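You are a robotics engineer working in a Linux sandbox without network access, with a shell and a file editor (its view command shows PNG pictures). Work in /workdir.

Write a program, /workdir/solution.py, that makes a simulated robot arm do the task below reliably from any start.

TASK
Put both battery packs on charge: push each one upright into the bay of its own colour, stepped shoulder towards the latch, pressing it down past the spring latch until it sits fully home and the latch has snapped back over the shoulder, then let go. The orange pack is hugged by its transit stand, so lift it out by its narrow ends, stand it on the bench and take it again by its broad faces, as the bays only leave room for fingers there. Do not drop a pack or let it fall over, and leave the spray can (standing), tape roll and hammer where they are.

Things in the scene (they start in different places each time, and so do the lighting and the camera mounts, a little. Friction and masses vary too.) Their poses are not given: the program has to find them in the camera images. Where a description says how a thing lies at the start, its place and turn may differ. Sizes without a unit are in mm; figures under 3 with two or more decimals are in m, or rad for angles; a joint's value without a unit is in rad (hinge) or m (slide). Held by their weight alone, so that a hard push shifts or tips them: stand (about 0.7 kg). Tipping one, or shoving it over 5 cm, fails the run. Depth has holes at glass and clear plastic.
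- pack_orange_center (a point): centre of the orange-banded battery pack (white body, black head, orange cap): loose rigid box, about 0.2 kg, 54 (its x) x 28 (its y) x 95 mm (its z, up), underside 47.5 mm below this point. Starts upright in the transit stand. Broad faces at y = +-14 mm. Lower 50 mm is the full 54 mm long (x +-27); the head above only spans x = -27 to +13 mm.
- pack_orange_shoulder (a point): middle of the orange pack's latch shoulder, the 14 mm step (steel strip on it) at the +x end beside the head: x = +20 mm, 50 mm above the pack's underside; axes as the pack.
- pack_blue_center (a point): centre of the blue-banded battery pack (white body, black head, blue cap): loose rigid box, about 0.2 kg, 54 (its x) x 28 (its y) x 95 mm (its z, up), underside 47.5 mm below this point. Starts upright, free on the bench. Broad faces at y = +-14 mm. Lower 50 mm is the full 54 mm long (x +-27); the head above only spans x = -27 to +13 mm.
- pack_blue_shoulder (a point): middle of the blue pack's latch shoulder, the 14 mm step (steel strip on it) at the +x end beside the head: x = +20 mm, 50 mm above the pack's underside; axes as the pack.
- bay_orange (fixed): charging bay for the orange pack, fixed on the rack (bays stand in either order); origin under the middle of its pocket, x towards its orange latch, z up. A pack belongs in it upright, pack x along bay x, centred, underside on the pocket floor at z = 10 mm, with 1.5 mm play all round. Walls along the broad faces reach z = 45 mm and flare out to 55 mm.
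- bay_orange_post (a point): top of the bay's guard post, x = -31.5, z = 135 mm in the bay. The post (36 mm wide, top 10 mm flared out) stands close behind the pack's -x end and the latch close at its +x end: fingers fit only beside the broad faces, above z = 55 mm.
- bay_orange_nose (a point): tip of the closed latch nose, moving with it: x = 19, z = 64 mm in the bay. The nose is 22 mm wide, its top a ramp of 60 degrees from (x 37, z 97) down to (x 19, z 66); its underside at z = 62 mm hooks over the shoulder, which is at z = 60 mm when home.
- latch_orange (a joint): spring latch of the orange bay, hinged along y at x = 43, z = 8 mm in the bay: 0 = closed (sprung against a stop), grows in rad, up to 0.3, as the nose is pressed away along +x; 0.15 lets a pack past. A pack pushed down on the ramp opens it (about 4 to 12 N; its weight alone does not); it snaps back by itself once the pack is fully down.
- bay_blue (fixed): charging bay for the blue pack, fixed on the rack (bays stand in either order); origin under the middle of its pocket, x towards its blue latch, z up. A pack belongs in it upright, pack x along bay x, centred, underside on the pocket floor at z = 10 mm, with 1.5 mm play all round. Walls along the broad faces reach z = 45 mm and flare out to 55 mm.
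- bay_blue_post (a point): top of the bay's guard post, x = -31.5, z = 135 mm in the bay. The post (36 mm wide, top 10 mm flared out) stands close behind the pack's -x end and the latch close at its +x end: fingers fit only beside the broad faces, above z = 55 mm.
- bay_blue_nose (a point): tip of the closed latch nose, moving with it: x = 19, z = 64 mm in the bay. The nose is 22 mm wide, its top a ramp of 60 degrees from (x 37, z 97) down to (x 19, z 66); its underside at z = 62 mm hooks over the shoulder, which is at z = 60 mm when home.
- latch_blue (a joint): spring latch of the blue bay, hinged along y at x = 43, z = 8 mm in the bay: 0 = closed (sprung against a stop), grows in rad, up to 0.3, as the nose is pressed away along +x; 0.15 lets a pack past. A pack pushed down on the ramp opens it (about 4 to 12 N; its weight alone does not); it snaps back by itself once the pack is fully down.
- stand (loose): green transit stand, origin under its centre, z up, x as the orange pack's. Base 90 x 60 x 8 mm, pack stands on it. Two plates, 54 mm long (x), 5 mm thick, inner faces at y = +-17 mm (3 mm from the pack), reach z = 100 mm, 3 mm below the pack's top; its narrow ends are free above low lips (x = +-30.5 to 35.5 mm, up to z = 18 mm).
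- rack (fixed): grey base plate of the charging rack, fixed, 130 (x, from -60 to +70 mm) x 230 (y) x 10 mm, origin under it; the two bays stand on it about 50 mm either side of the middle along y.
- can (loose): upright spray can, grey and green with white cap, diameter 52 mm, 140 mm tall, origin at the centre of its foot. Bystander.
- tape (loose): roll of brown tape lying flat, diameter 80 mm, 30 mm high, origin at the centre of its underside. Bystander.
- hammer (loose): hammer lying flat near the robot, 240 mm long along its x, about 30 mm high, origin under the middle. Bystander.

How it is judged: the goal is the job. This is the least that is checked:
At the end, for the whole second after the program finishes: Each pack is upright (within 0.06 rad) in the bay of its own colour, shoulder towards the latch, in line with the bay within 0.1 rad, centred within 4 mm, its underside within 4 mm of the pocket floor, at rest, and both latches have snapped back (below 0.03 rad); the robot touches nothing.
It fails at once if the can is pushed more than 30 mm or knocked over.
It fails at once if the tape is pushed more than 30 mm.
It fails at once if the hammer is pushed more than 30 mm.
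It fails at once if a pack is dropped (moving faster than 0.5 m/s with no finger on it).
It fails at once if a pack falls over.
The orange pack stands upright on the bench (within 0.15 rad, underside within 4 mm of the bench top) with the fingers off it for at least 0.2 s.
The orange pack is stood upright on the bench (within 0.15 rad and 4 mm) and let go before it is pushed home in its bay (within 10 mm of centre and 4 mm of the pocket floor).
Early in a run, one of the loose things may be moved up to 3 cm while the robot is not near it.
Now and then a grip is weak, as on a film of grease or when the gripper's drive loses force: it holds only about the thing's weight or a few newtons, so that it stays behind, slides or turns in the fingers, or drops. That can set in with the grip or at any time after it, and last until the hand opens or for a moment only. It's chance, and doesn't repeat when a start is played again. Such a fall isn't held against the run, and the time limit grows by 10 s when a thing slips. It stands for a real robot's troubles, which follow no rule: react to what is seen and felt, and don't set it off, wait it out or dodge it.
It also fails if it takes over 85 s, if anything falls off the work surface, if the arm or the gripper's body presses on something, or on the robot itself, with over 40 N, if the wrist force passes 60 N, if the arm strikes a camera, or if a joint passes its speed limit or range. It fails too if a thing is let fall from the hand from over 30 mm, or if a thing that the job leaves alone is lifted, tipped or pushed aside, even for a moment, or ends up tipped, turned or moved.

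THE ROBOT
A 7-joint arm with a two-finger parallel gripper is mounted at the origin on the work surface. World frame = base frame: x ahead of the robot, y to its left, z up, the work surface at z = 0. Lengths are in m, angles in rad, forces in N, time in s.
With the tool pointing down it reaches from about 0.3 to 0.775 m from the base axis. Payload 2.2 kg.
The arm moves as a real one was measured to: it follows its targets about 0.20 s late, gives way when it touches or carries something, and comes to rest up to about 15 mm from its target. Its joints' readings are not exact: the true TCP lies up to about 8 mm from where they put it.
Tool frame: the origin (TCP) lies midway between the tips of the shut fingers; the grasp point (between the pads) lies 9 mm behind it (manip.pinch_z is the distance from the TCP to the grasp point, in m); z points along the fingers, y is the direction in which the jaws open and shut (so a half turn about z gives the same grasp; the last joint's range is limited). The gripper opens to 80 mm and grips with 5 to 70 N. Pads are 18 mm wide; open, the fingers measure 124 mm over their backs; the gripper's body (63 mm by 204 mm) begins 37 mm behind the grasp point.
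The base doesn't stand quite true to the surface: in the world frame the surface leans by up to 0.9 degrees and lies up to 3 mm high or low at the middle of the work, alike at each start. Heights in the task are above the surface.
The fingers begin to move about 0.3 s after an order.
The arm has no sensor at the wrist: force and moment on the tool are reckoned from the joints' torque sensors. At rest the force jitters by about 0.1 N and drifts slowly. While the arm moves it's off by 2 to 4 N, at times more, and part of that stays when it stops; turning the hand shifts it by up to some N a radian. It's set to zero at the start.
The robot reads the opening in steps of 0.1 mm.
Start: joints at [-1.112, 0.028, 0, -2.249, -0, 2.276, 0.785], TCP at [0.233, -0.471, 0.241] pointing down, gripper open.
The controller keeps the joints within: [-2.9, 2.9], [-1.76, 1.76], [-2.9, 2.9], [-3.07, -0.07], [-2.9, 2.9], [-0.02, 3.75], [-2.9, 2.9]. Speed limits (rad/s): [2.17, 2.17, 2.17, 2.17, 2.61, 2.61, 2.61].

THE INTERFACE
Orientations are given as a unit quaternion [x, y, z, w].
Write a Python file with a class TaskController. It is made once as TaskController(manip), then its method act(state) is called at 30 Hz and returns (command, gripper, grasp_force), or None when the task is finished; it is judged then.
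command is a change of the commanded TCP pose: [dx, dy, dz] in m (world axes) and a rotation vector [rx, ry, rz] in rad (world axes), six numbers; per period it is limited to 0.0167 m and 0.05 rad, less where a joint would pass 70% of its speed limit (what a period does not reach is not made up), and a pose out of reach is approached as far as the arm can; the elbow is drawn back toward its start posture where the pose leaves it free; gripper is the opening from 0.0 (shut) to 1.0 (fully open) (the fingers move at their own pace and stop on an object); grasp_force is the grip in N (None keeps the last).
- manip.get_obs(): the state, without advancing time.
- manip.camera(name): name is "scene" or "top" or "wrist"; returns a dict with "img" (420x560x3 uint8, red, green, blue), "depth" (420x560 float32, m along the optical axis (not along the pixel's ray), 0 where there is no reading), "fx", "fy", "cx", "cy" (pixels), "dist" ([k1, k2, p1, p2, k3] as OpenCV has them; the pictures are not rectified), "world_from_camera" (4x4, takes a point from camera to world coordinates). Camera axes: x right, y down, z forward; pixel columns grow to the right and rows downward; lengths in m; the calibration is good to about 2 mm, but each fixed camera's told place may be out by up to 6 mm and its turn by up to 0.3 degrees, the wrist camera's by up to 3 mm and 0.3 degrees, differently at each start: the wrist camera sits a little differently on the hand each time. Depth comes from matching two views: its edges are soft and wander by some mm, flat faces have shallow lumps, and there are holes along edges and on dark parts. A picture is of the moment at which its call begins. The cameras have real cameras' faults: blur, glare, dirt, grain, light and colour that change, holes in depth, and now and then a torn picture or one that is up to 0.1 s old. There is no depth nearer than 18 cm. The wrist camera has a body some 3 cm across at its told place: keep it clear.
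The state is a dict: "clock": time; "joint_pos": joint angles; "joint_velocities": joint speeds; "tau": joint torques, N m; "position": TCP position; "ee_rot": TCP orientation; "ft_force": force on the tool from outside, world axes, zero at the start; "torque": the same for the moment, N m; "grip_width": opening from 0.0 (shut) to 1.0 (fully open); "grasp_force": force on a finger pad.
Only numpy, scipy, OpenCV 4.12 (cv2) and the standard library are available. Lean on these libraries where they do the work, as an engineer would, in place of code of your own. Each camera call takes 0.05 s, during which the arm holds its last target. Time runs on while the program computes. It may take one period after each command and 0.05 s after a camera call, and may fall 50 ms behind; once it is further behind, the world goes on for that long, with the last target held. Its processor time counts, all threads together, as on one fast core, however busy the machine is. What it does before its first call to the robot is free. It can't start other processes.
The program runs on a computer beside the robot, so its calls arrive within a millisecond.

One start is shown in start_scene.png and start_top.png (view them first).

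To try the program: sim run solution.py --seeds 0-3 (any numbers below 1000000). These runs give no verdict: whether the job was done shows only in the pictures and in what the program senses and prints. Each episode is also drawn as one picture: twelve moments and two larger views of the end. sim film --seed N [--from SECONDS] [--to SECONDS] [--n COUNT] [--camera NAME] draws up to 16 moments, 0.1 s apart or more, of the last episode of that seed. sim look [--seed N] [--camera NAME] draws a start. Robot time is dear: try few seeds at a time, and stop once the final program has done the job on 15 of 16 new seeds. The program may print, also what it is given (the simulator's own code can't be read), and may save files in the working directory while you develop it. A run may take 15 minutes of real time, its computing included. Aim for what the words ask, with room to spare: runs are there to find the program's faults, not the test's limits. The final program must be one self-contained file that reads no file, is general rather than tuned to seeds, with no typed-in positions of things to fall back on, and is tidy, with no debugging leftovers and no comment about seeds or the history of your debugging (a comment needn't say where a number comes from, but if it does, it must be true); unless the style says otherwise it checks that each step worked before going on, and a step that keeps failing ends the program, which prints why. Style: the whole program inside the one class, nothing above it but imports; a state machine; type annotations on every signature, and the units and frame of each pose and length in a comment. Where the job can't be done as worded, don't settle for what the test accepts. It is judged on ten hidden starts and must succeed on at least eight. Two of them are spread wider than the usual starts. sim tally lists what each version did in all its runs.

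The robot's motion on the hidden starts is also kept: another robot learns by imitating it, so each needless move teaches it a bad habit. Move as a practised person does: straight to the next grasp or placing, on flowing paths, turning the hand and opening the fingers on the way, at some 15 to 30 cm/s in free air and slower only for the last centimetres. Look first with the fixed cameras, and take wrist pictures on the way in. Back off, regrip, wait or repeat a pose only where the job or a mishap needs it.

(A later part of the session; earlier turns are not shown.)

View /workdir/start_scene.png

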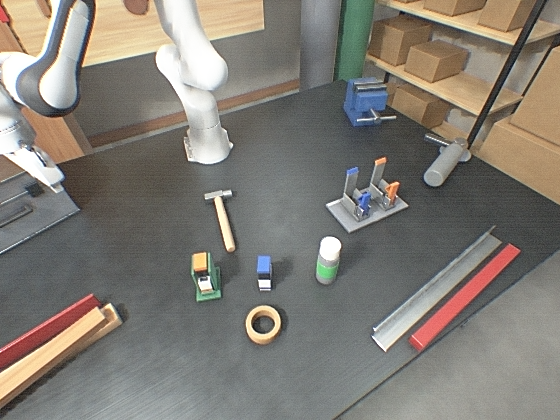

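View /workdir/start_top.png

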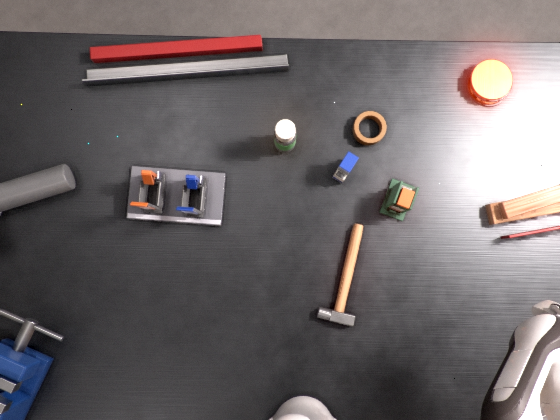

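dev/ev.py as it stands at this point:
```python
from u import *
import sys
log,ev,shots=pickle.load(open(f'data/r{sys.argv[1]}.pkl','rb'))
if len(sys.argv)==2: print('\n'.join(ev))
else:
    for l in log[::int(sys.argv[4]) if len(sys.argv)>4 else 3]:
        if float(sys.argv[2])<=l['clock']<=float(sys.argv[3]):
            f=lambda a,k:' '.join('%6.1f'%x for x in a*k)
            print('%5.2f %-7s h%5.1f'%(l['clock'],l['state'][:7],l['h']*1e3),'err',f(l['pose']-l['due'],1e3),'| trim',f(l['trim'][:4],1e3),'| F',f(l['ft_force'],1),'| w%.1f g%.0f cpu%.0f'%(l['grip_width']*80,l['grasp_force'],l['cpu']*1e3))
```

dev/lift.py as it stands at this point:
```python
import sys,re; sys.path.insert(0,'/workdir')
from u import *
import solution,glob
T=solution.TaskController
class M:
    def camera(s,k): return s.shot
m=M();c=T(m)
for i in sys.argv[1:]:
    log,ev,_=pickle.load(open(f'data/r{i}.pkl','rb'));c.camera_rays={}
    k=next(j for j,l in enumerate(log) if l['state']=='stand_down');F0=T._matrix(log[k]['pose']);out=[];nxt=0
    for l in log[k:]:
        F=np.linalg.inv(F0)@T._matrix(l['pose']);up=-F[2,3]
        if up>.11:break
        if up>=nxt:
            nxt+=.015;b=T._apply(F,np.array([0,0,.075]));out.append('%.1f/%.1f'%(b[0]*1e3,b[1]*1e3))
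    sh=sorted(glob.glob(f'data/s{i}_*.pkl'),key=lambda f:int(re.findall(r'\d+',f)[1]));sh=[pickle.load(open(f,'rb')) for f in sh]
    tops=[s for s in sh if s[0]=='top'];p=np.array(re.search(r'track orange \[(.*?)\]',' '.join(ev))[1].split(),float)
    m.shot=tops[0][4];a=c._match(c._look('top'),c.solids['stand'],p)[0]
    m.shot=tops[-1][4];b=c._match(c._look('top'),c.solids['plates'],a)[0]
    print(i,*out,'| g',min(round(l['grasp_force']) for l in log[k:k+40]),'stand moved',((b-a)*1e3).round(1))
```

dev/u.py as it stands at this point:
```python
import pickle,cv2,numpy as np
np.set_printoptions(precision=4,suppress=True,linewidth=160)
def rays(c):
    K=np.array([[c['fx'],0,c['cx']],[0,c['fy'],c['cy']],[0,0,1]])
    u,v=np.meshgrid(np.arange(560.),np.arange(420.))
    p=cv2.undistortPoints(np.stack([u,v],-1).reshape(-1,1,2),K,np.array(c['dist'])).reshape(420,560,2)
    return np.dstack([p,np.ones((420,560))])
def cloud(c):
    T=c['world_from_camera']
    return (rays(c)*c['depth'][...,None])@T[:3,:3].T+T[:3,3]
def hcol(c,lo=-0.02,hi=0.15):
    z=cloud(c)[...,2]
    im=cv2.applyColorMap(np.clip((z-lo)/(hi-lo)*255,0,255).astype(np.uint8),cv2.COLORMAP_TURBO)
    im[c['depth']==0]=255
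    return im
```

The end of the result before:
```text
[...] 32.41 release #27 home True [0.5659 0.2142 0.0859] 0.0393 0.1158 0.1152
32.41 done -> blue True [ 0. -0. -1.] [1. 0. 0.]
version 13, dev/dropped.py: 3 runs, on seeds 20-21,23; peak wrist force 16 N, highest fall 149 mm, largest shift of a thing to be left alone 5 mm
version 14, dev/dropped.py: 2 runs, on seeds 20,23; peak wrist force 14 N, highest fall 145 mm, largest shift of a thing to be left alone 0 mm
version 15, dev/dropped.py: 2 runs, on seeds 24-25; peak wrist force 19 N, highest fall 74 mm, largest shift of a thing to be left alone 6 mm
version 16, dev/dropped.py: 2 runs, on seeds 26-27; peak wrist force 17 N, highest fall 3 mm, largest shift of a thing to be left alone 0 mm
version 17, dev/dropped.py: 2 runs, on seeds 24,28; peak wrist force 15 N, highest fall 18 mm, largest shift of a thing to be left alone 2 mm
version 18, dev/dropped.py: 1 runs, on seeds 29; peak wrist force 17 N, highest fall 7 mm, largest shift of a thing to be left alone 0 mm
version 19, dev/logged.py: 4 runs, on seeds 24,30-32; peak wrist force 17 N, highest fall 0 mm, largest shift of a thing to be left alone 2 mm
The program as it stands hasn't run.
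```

```bash
cd /workdir && sim tally | cut -c1-200; python3 dev/ev.py 41 | sed -n 1,200p | grep -E "track" | cut -c1-150; python3 dev/lift.py 39 40 41 42; python3 dev/ev.py 41 17.0 21.0 0.15 | tail -30; sim film --seed 24 --from 17 --to 21 --n 16
```

```text
versions 1-7: 19 runs
version 8, dev/logged.py: 8 runs, on seeds 2-9; peak wrist force 25 N, highest fall 0 mm, largest shift of a thing to be left alone 2 mm
version 9, dev/logged.py: 8 runs, on seeds 8-15; peak wrist force 17 N, highest fall 0 mm, largest shift of a thing to be left alone 3 mm
version 10, dev/logged.py: 4 runs, on seeds 16-19; peak wrist force 19 N, highest fall 0 mm, largest shift of a thing to be left alone 0 mm
version 11, dev/dropped.py: 4 runs, on seeds 20-23; peak wrist force 18 N, highest fall 129 mm, largest shift of a thing to be left alone 0 mm
version 12, dev/dropped.py: 3 runs, on seeds 20-21,23; peak wrist force 14 N, highest fall 129 mm, largest shift of a thing to be left alone 0 mm
version 13, dev/dropped.py: 3 runs, on seeds 20-21,23; peak wrist force 16 N, highest fall 149 mm, largest shift of a thing to be left alone 5 mm
version 14, dev/dropped.py: 2 runs, on seeds 20,23; peak wrist force 14 N, highest fall 145 mm, largest shift of a thing to be left alone 0 mm
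version 15, dev/dropped.py: 2 runs, on seeds 24-25; peak wrist force 19 N, highest fall 74 mm, largest shift of a thing to be left alone 6 mm
version 16, dev/dropped.py: 2 runs, on seeds 26-27; peak wrist force 17 N, highest fall 3 mm, largest shift of a thing to be left alone 0 mm
version 17, dev/dropped.py: 2 runs, on seeds 24,28; peak wrist force 15 N, highest fall 18 mm, largest shift of a thing to be left alone 2 mm
version 18, dev/dropped.py: 1 runs, on seeds 29; peak wrist force 17 N, highest fall 7 mm, largest shift of a thing to be left alone 0 mm
version 19, dev/logged.py: 4 runs, on seeds 24,30-32; peak wrist force 17 N, highest fall 0 mm, largest shift of a thing to be left alone 2 mm
The program as it stands hasn't run.
1.81 reach #2 track orange [ 0.5642 -0.3034 -0.5305] 0.136 lvl 0.0063 h 0.2458
1.96 reach #3 track orange [ 0.5647 -0.3036 -0.5312] 0.147 lvl 0.0064 h 0.2379
2.11 reach #4 track orange [ 0.5647 -0.3037 -0.5324] 0.1481 lvl 0.0063 h 0.2358
2.26 reach #5 track orange [ 0.5647 -0.3037 -0.5324] 0.1549 lvl 0.0062 h 0.2298
2.41 reach #6 track orange [ 0.5648 -0.3038 -0.5323] 0.1587 lvl 0.0062 h 0.2154
3.48 grip #7 track can [ 0.6756 -0.008  -2.5782] 0.1203 lvl -0.0031 h 0.0828
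3.51 grip #7 track blue [ 0.6046  0.0062 -2.5636] 0.1604 lvl -0.003 h 0.0819
11.96 carry #9 track bay_orange [0.6185 0.1726 0.0237] 0.0575 lvl 0.0039 h 0.2649
12.11 carry #10 track bay_orange [0.6192 0.1728 0.0174] 0.0607 lvl 0.004 h 0.2607
12.26 carry #11 track bay_orange [0.6201 0.173  0.0217] 0.0787 lvl 0.004 h 0.2604
12.41 carry #12 track bay_orange [0.6207 0.1735 0.0321] 0.0947 lvl 0.004 h 0.2571
12.56 carry #13 track bay_orange [0.6207 0.1736 0.03  ] 0.1138 lvl 0.0039 h 0.2501
15.62 release #14 track can [ 0.6915 -0.0129 -2.4763] 0.1397 lvl -0.0036 h 0.0934
15.66 release #14 track blue [ 6.232e-01  2.400e-03 -2.531e+00] 0.1059 lvl -0.0034 h 0.0934
16.81 reach #16 track blue [ 0.6253 -0.004  -2.4682] 0.1106 lvl 0.0053 h 0.2374
16.96 reach #17 track blue [ 0.6247 -0.0038 -2.4625] 0.1207 lvl 0.0054 h 0.2283
17.11 reach #18 track blue [ 0.624  -0.0045 -2.46  ] 0.1164 lvl 0.0054 h 0.2267
17.26 reach #19 track blue [ 0.6231 -0.0044 -2.4604] 0.1357 lvl 0.0053 h 0.2252
18.62 grip #20 track can [ 0.6906 -0.0105 -1.5586] 0.1147 lvl -0.0035 h 0.0777
28.43 carry #23 track bay_blue [0.6168 0.2735 0.0166] 0.0723 lvl 0.0046 h 0.2727
28.57 carry #24 track bay_blue [0.6172 0.2732 0.0194] 0.066 lvl 0.0043 h 0.2616
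28.73 carry #25 track bay_blue [0.6176 0.273  0.0161] 0.0444 lvl 0.004 h 0.2516
28.88 carry #26 track bay_blue [0.6183 0.2728 0.0255] 0.0771 lvl 0.0039 h 0.2455
39 0.1/0.0 1.0/0.0 1.5/-1.3 1.9/-2.2 2.1/-2.1 2.0/-1.5 0.2/-0.4 -5.5/0.6 | g 60 stand moved [ 1.4 -0.6 88.6]
40 0.0/-0.0 -0.1/1.0 0.3/0.3 0.3/0.1 0.1/0.3 -0.3/1.1 -0.8/2.2 -2.5/3.7 | g 60 stand moved [1.1 1.1 7. ]
41 -0.0/-0.0 0.4/0.1 0.4/-0.9 0.3/-1.2 0.2/-1.1 0.2/-0.4 0.3/0.8 -0.4/2.7 | g 60 stand moved [ 0.8 -0.7 14.3]
42 0.1/-0.0 -1.3/1.3 -0.6/0.4 -0.3/-0.1 0.0/-0.1 0.4/0.6 0.5/1.7 -1.0/2.9 | g 20 stand moved [-0.9 -1.  57.7]
picture: /workdir/pics/part_5_24.png
Traceback (most recent call last):
  File "/workdir/dev/ev.py", line 6, in <module>
    for l in log[::int(sys.argv[4]) if len(sys.argv)>4 else 3]:
                   ~~~^^^^^^^^^^^^^
ValueError: invalid literal for int() with base 10: '0.15'
```

View /workdir/pics/part_5_24.png

```bash
cd /workdir && cat dev/ev.py; python3 dev/ev.py 41 17.0 22.5 3 | tail -58 | cut -c1-200
```

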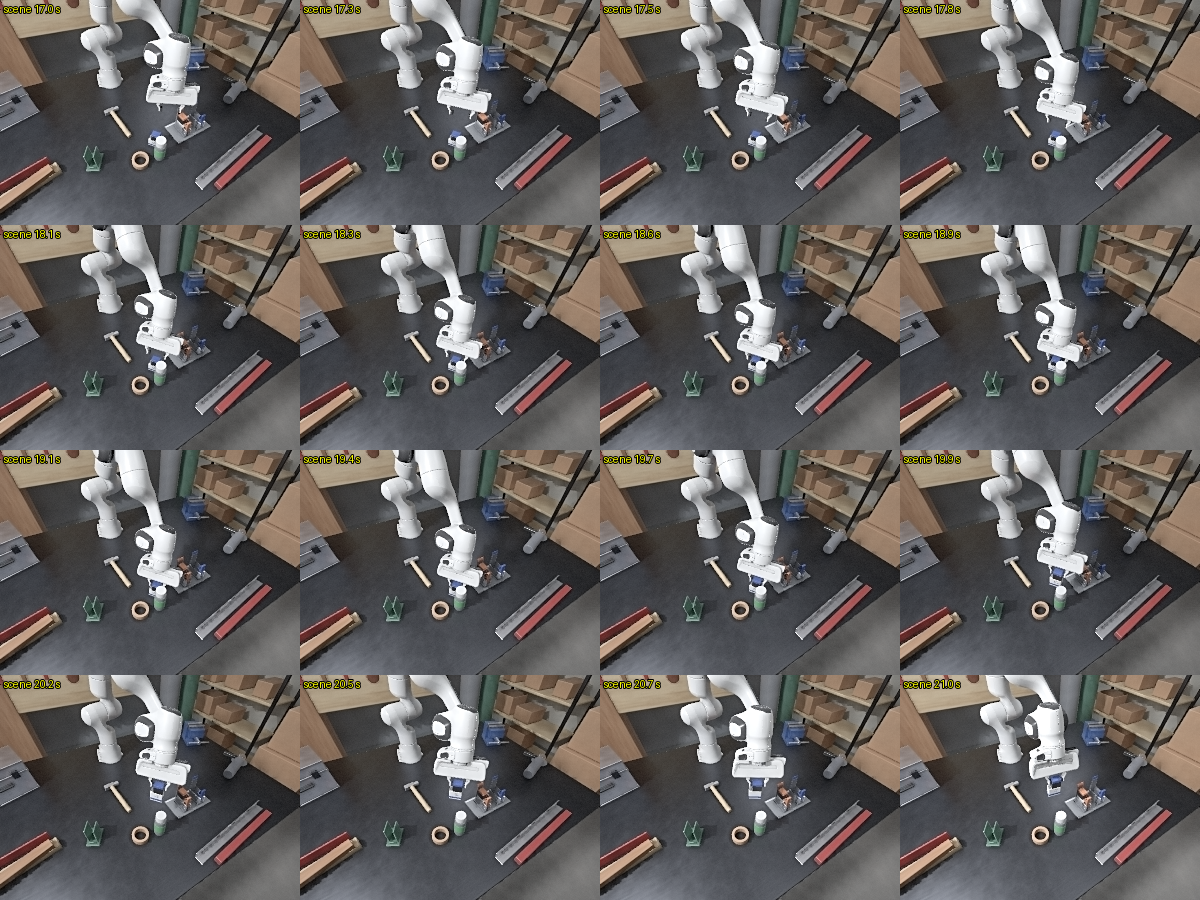

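```text
from u import *
import sys
log,ev,shots=pickle.load(open(f'data/r{sys.argv[1]}.pkl','rb'))
if len(sys.argv)==2: print('\n'.join(ev))
else:
    for l in log[::int(sys.argv[4]) if len(sys.argv)>4 else 3]:
        if float(sys.argv[2])<=l['clock']<=float(sys.argv[3]):
            f=lambda a,k:' '.join('%6.1f'%x for x in a*k)
            print('%5.2f %-7s h%5.1f'%(l['clock'],l['state'][:7],l['h']*1e3),'err',f(l['pose']-l['due'],1e3),'| trim',f(l['trim'][:4],1e3),'| F',f(l['ft_force'],1),'| w%.1f g%.0f cpu%.0f'%(l['grip_width']*80,l['grasp_force'],l['cpu']*1e3))
17.04 reach   h226.8 err    5.8   -5.1   -2.8   17.7    8.0   -2.3 | trim   -1.2    2.6    5.8   -0.1 | F   -1.6    0.4   -0.6 | w63.9 g0 cpu0
17.19 reach   h226.7 err    5.1   -3.7   -0.4   15.4    0.7   -0.9 | trim   -1.6    2.9    6.7   -2.3 | F   -0.4   -0.5    0.2 | w64.0 g0 cpu2
17.34 reach   h221.9 err    2.3   -2.2    1.9   12.3    2.4    0.8 | trim   -2.3    3.6    6.4   -6.6 | F   -3.1   -0.9   -0.2 | w64.0 g0 cpu3
17.44 reach   h215.3 err   -0.4   -0.6    5.1    9.3    3.6    2.2 | trim   -2.3    4.0    6.2  -10.1 | F   -2.4   -1.7    0.2 | w64.0 g0 cpu2
17.54 reach   h204.7 err   -1.5    1.0    6.0    5.3    2.6    3.4 | trim   -1.6    3.7    6.0  -13.9 | F   -2.4    0.4   -0.0 | w64.0 g0 cpu2
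17.64 reach   h190.0 err   -1.9    1.5    5.7    0.5    1.9    2.5 | trim   -0.5    2.9    5.7  -14.8 | F   -2.6    0.7   -1.2 | w64.0 g0 cpu0
17.74 reach   h174.0 err   -1.7    1.7    4.4   -0.6    1.8    1.3 | trim    0.5    1.9    5.6  -14.5 | F   -1.7    1.2   -0.4 | w64.0 g0 cpu0
17.84 reach   h158.0 err   -1.3    1.2    2.2   -0.4    1.6    0.8 | trim    1.3    1.2    5.5  -14.2 | F   -1.4    1.6   -0.0 | w64.0 g0 cpu0
17.94 reach   h142.3 err   -1.6    0.6    2.3   -0.5    1.4    0.5 | trim    2.1    0.7    5.4  -13.9 | F   -1.2   -0.9   -0.5 | w64.0 g0 cpu0
18.04 reach   h127.4 err   -1.8    0.2    0.9   -0.7    1.4    0.2 | trim    3.0    0.6    5.3  -13.5 | F   -1.8    0.9    0.0 | w64.0 g0 cpu0
18.14 reach   h113.7 err   -2.3   -0.0    1.3   -0.8    1.7    0.2 | trim    4.2    0.5    5.3  -13.1 | F   -2.0    0.7    0.0 | w64.0 g0 cpu0
18.24 reach   h101.7 err   -2.4   -0.1    1.1   -0.8    1.9    0.2 | trim    5.6    0.6    5.2  -12.6 | F   -1.7    1.3   -1.0 | w64.0 g0 cpu0
18.34 reach   h 91.9 err   -1.9   -0.2    0.9   -0.7    1.6    0.2 | trim    6.7    0.7    5.1  -12.2 | F   -1.4    0.5   -1.5 | w64.0 g0 cpu0
18.44 grip    h 84.5 err   -1.3   -0.1    1.3   -0.6    1.0    0.1 | trim    7.6    0.8    4.9  -11.8 | F   -0.9    0.7   -1.0 | w64.0 g0 cpu0
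18.54 grip    h 79.6 err   -0.6   -0.0    1.0   -0.2    0.3   -0.1 | trim    8.0    0.8    4.6  -11.5 | F   -0.9    1.2   -0.8 | w64.0 g0 cpu92
18.69 grip    h 77.2 err    0.1    0.1    0.9    0.2   -0.7   -0.1 | trim    8.2    0.7    3.6  -11.7 | F    0.2    1.1   -1.0 | w64.0 g0 cpu1
18.79 grip    h 77.4 err    0.4    0.1    1.0    0.3   -1.2    0.3 | trim    8.0    0.7    3.0  -11.9 | F    0.1    0.7   -0.8 | w64.0 g0 cpu3
18.89 grip    h 77.5 err    0.5    0.0    1.1    0.2   -1.4    0.2 | trim    7.7    0.6    2.4  -12.0 | F    0.3    0.4   -0.8 | w59.3 g0 cpu3
18.99 grip    h 77.3 err    0.3   -0.1    0.9    0.2   -1.3   -0.1 | trim    7.5    0.7    1.8  -12.1 | F    0.3    0.4   -0.9 | w50.0 g0 cpu0
19.09 grip    h 76.9 err    0.2   -0.3    0.6    0.2   -1.3   -0.5 | trim    7.3    0.8    1.4  -12.3 | F   -0.3    0.4   -0.2 | w40.2 g0 cpu1
19.19 stand_d h 76.8 err    0.3   -0.2    0.8    0.3   -1.5   -0.3 | trim    7.1    0.9    1.0  -12.4 | F   -0.3    0.7    0.3 | w39.4 g60 cpu8
19.29 stand_d h 76.8 err    0.3   -0.2    0.7    0.3   -1.5   -0.3 | trim    6.9    1.0    0.6  -12.6 | F   -0.1    0.5    0.1 | w39.4 g60 cpu8
19.39 stand_d h 77.0 err    0.4   -0.2   -2.3    0.3   -1.6   -0.2 | trim    6.7    1.1    0.7  -12.8 | F    0.1    0.8   -2.3 | w39.4 g60 cpu9
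19.49 stand_d h 79.7 err    0.5   -0.5   -7.5   -0.9   -1.8   -1.5 | trim    6.4    1.4    1.0  -12.6 | F    0.1    1.2   -4.0 | w39.4 g60 cpu7
19.59 stand_d h 90.6 err    1.4   -0.8   -9.8   -4.4   -3.5   -1.9 | trim    5.8    1.8    1.2  -10.7 | F    0.5   -0.1   -3.9 | w39.4 g60 cpu10
19.69 stand_d h111.0 err    2.6   -0.9  -11.9   -6.1   -6.5   -1.6 | trim    4.6    2.3    1.4   -7.2 | F   -0.1   -1.3   -3.8 | w39.4 g60 cpu6
19.79 stand_d h137.9 err    3.1   -0.6   -7.6   -5.0   -7.7   -0.9 | trim    2.9    2.7    1.5   -4.0 | F   -1.7   -0.8   -3.3 | w39.4 g60 cpu7
19.89 stand_d h167.4 err    2.7   -0.3   -5.4   -4.4   -6.7   -0.2 | trim    1.3    2.9    1.6   -1.2 | F   -2.3    0.3   -3.1 | w39.4 g60 cpu2
19.99 stand_d h195.4 err    1.5    0.2   -1.7   -4.0   -4.7    0.4 | trim    0.4    2.9    1.7    1.1 | F   -1.4   -0.3   -1.6 | w39.4 g60 cpu2
20.09 stand_d h219.0 err    0.4    0.8    1.8   -0.4   -3.0    0.5 | trim    0.0    2.6    1.6    1.7 | F   -1.4    0.5   -1.7 | w39.4 g60 cpu1
20.19 stand_d h236.1 err    0.7    1.3    3.0    0.3   -2.2    0.5 | trim   -0.2    2.1    1.5    1.9 | F   -2.1   -0.6   -1.6 | w39.4 g60 cpu1
20.29 stand_d h244.9 err    1.4    1.4    2.8    5.7   -1.1   -0.3 | trim   -0.8    1.4    0.9    1.3 | F   -1.8   -1.5   -0.4 | w39.4 g60 cpu0
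20.39 stand_d h245.4 err    0.8    0.5   -0.1    2.5    4.4   -8.7 | trim   -1.2    1.1    0.5    0.9 | F   -1.8   -1.2   -1.8 | w39.4 g60 cpu0
20.49 stand_d h242.6 err    0.5    0.1   -2.2    3.2    8.7  -11.4 | trim   -1.4    1.0    1.4    0.6 | F   -0.8   -0.7   -1.6 | w39.4 g60 cpu0
20.59 stand_d h239.7 err    0.8    0.1   -3.2    9.8    9.9   -7.6 | trim   -1.6    1.0    3.2    0.1 | F   -0.2   -0.8   -2.6 | w39.4 g60 cpu0
20.69 stand_d h238.5 err    1.7    0.1   -3.2    2.9   10.6   -3.3 | trim   -2.0    1.0    5.0   -0.0 | F    0.1   -1.0   -3.3 | w39.4 g60 cpu2
20.79 stand_d h239.3 err    1.4    0.2   -2.3    9.7   10.5    0.4 | trim   -2.4    0.9    6.4   -0.3 | F   -0.6   -1.3   -3.4 | w39.4 g60 cpu1
20.89 stand_d h241.3 err    1.5    0.1   -1.2    0.8   10.4    3.5 | trim   -2.8    0.9    7.2   -0.5 | F   -0.3   -3.2   -2.2 | w39.4 g60 cpu2
20.99 stand_d h243.6 err    0.8    0.1   -0.2   -0.8    9.4    6.2 | trim   -3.0    0.9    7.5   -0.5 | F    0.3   -3.6   -2.5 | w39.4 g60 cpu2
21.09 stand_d h245.3 err   -0.2    0.1    0.3    3.3    7.9    8.0 | trim   -3.0    0.8    7.4   -0.6 | F   -0.3   -1.9   -3.7 | w39.4 g60 cpu0
21.19 stand_d h246.3 err   -0.4   -0.0    0.4  -12.6    6.6    9.5 | trim   -3.0    0.9    7.1   -0.3 | F   -0.7   -1.9   -3.7 | w39.4 g60 cpu2
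21.29 stand_d h246.8 err   -0.7   -0.0    0.4  -12.0    2.4    9.2 | trim   -2.9    0.9    6.9   -0.0 | F   -0.6   -3.5   -4.0 | w39.4 g60 cpu0
21.39 stand_d h246.8 err    0.5   -0.4    0.3  -27.4   -4.0    6.4 | trim   -2.9    0.9    6.7    0.5 | F   -0.2   -3.1   -3.8 | w39.4 g60 cpu0
21.49 stand_d h245.9 err    0.6   -0.6   -0.4  -29.9   -4.9    3.1 | trim   -3.0    1.0    6.8    1.3 | F    0.6   -3.5   -2.1 | w39.4 g60 cpu0
21.59 stand_d h245.1 err   -0.2   -0.4   -0.7  -22.0   -1.8    2.4 | trim   -3.0    1.1    7.2    1.8 | F    0.4   -2.7   -3.3 | w39.4 g60 cpu1
21.69 stand_d h245.0 err   -0.3   -0.2   -0.6  -30.3   -0.3    2.9 | trim   -3.0    1.2    7.5    2.6 | F    1.2   -3.1   -2.1 | w39.4 g60 cpu2
21.79 stand_d h245.3 err   -1.5    0.2   -0.4  -22.0    0.1    3.0 | trim   -2.7    1.2    7.8    3.3 | F    1.3   -2.8   -3.0 | w39.4 g60 cpu0
21.89 stand_d h245.5 err   -2.2    0.2   -0.4  -29.5   -0.0    3.2 | trim   -2.2    1.1    8.0    4.2 | F    3.2   -2.0   -2.5 | w39.4 g60 cpu0
21.99 stand_d h244.8 err   -3.1    0.1   -0.5  -29.1   -0.0    3.3 | trim   -1.4    1.1    8.3    5.2 | F    3.2   -2.6   -2.3 | w39.4 g60 cpu107
22.14 stand_d h245.4 err   -2.4   -0.2   -0.1  -33.1   -1.2    2.4 | trim    0.5    1.1    8.6    8.2 | F    4.5   -1.0   -1.3 | w39.4 g60 cpu0
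22.24 stand_d h245.3 err    0.7   -1.3    2.1  -41.1   -5.3   -4.7 | trim    0.7    1.3    8.4   12.9 | F    5.1   -1.3   -0.3 | w39.4 g60 cpu0
22.39 stand_d h236.7 err    1.6   -1.4    3.9  -18.4   -7.4   -1.9 | trim    0.4    1.6    8.0   19.9 | F    2.8   -2.0   -0.9 | w39.4 g60 cpu0
22.49 stand_d h224.8 err    3.5   -2.6    7.1  -24.1   -6.9    3.6 | trim    0.3    1.7    7.9   22.3 | F    3.6   -1.4    0.8 | w39.4 g60 cpu1
```

```bash
cd /workdir && python3 dev/ev.py 41 2.4 5.2 3 | cut -c1-200; cat > dev/map.py <<'EOF'
from u import *
import sys, importlib.util
sp=importlib.util.spec_from_file_location('s','solution.py');m=importlib.util.module_from_spec(sp);sp.loader.exec_module(m)
import cv2
class M:
    def camera(s,n): return s.shot
mm=M();c=m.TaskController(mm)
ims=[]
for k in map(int,sys.argv[2:]):
    x=pickle.load(open(f'data/s{sys.argv[1]}_{k}.pkl','rb')); mm.shot=x[4]; 
    if k>14: c.disagreement=np.array([0.0165,-0.0037])
    v=c._look(x[0]); c._update_map(v); print(k,x[:3],c._room_on_bench()[c._cells(np.array([.52,.03]))])
    im=cv2.cvtColor((c.taken*255).astype(np.uint8),cv2.COLOR_GRAY2BGR); i,j=c._cells(np.array([.52,.03])); im[i,j]=(0,0,255)
    ims.append(np.hstack([cv2.resize(im[30:135,70:210],(560,420),interpolation=0),x[4]['img'][...,::-1]]))
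cv2.imwrite('pics/v.png',np.vstack(ims))
EOF
python3 dev/map.py 41 0 20 21
```

View /workdir/pics/v.png

```text
 2.49 reach   h204.8 err   -2.2    1.4   -2.3    1.4    1.6   -3.4 | trim    4.0   -4.7   -1.4  -17.9 | F   -0.4    3.6    1.5 | w64.0 g0 cpu3
 2.59 reach   h190.8 err   -1.6   -0.2   -2.4   -0.6    1.1   -4.2 | trim    4.8   -4.8   -1.2  -17.7 | F   -0.8    3.6    1.1 | w64.0 g0 cpu0
 2.69 reach   h175.9 err   -0.8   -1.3   -1.9   -2.0    0.7   -2.1 | trim    5.4   -4.3   -1.2  -16.7 | F   -0.3    3.2    0.7 | w64.0 g0 cpu0
 2.79 reach   h159.7 err   -0.3   -1.5   -3.3   -2.1    0.7   -1.9 | trim    5.6   -3.5   -1.1  -15.4 | F   -0.3    3.3   -0.4 | w64.0 g0 cpu0
 2.89 reach   h143.7 err    0.2   -1.0   -4.0   -1.6    0.8   -2.1 | trim    5.6   -2.8   -0.9  -14.3 | F   -0.5    2.9   -0.4 | w64.0 g0 cpu0
 2.99 reach   h128.9 err    0.6   -0.4   -5.3   -1.0    0.6   -1.8 | trim    5.3   -2.4   -0.7  -13.6 | F   -0.9    1.6   -0.8 | w64.0 g0 cpu0
 3.09 reach   h115.5 err    0.8   -0.1   -4.3   -0.7    0.4   -1.4 | trim    4.9   -2.3   -0.5  -13.1 | F    0.6    3.7   -1.3 | w64.0 g0 cpu0
 3.19 reach   h103.8 err    0.7   -0.0   -4.0   -0.5    0.3   -1.0 | trim    4.4   -2.3   -0.2  -12.7 | F   -1.0    3.1   -1.2 | w64.0 g0 cpu2
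 3.29 reach   h 94.1 err    0.5   -0.1   -3.5   -0.6   -0.0   -0.7 | trim    4.1   -2.2    0.1  -12.4 | F   -0.3    3.1   -0.8 | w64.0 g0 cpu0
 3.39 grip    h 86.7 err    0.3   -0.2   -3.0   -0.7   -0.6   -0.6 | trim    3.9   -2.1    0.7  -12.0 | F   -0.5    3.3   -1.0 | w64.0 g0 cpu90
 3.54 grip    h 81.3 err    0.2   -0.3   -1.2   -0.5   -1.3   -0.2 | trim    3.7   -1.8    2.0  -11.4 | F   -0.5    2.8   -0.8 | w64.0 g0 cpu0
 3.64 grip    h 81.0 err    0.4   -0.4   -0.6   -0.3   -1.9    0.5 | trim    3.6   -1.6    2.4  -11.1 | F   -0.6    2.7   -0.6 | w64.0 g0 cpu0
 3.74 grip    h 81.1 err    0.4   -0.3   -0.7   -0.1   -2.2    0.8 | trim    3.3   -1.4    2.8  -11.0 | F   -0.9    3.0   -0.7 | w59.3 g0 cpu0
 3.84 grip    h 81.0 err    0.4   -0.4   -0.9    0.0   -2.9    0.7 | trim    3.1   -1.2    3.3  -11.1 | F   -2.1    3.9    1.5 | w50.0 g1 cpu0
 3.94 grip    h 81.0 err    0.3   -0.4   -0.8    0.2   -3.4    0.6 | trim    2.8   -1.0    3.8  -11.1 | F   -5.8    6.0    4.3 | w40.2 g3 cpu0
 4.04 stand_d h 81.1 err    0.3   -0.5   -0.8    0.3   -3.7    0.8 | trim    2.6   -0.7    4.2  -11.3 | F   -0.4    2.9   -2.0 | w39.4 g60 cpu7
 4.14 stand_d h 81.0 err    0.3   -0.5   -1.0    0.3   -4.1    0.8 | trim    2.4   -0.4    4.7  -11.4 | F   -0.7    2.9   -1.5 | w39.4 g60 cpu8
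 4.24 stand_d h 81.2 err    0.3   -0.5   -2.2    0.2   -4.0    0.6 | trim    2.2   -0.1    5.3  -11.6 | F   -0.6    2.7   -2.5 | w39.4 g60 cpu9
 4.34 stand_d h 83.4 err    0.1   -0.4   -4.0   -1.5   -3.3   -1.0 | trim    2.1    0.2    5.9  -11.1 | F   -0.9    2.7   -3.1 | w39.4 g60 cpu6
 4.44 stand_d h 89.8 err    0.3   -0.6   -5.0   -3.5   -2.8   -1.3 | trim    2.0    0.5    6.3   -9.4 | F   -1.5    2.1   -3.8 | w39.4 g60 cpu8
 4.54 stand_d h100.7 err    0.7   -0.7   -4.7   -5.1   -2.7   -0.5 | trim    1.7    0.9    6.5   -6.6 | F   -0.7    1.2   -4.6 | w39.4 g60 cpu10
 4.64 stand_d h115.0 err    0.9   -0.8   -3.3   -5.4   -2.8    0.2 | trim    1.2    1.3    6.7   -3.4 | F   -0.6    2.0   -3.9 | w39.4 g60 cpu9
 4.74 stand_d h130.9 err    0.9   -0.6   -1.5   -4.2   -2.5    0.5 | trim    0.6    1.7    6.7   -0.6 | F   -1.4    2.1   -3.2 | w39.4 g60 cpu10
 4.84 stand_d h147.3 err    0.6   -0.4    0.1   -3.0   -2.2    0.5 | trim    0.2    2.0    6.8    1.4 | F    0.4    1.4   -1.5 | w39.4 g60 cpu8
 4.94 stand_d h162.9 err    0.1   -0.1    1.1   -2.2   -1.8    0.3 | trim    0.0    2.1    6.7    2.8 | F   -0.5    2.2   -0.9 | w39.4 g60 cpu1
 5.04 stand_d h177.0 err   -0.4    0.1    1.7   -1.9   -1.5    0.2 | trim    0.2    2.1    6.7    3.9 | F   -0.8    3.6   -0.1 | w39.4 g60 cpu0
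 5.14 stand_d h188.9 err   -1.0   -0.7    1.9   -2.0   -1.7    0.1 | trim    0.4    2.2    6.5    4.8 | F   -0.9    2.9   -1.8 | w39.4 g60 cpu2
0 ('top', 0.0, 'survey') 0.065984495
20 ('top', 18.5417, 'grip') 0.065906994
21 ('wrist', 21.9917, 'stand_down') 0.010984499
```

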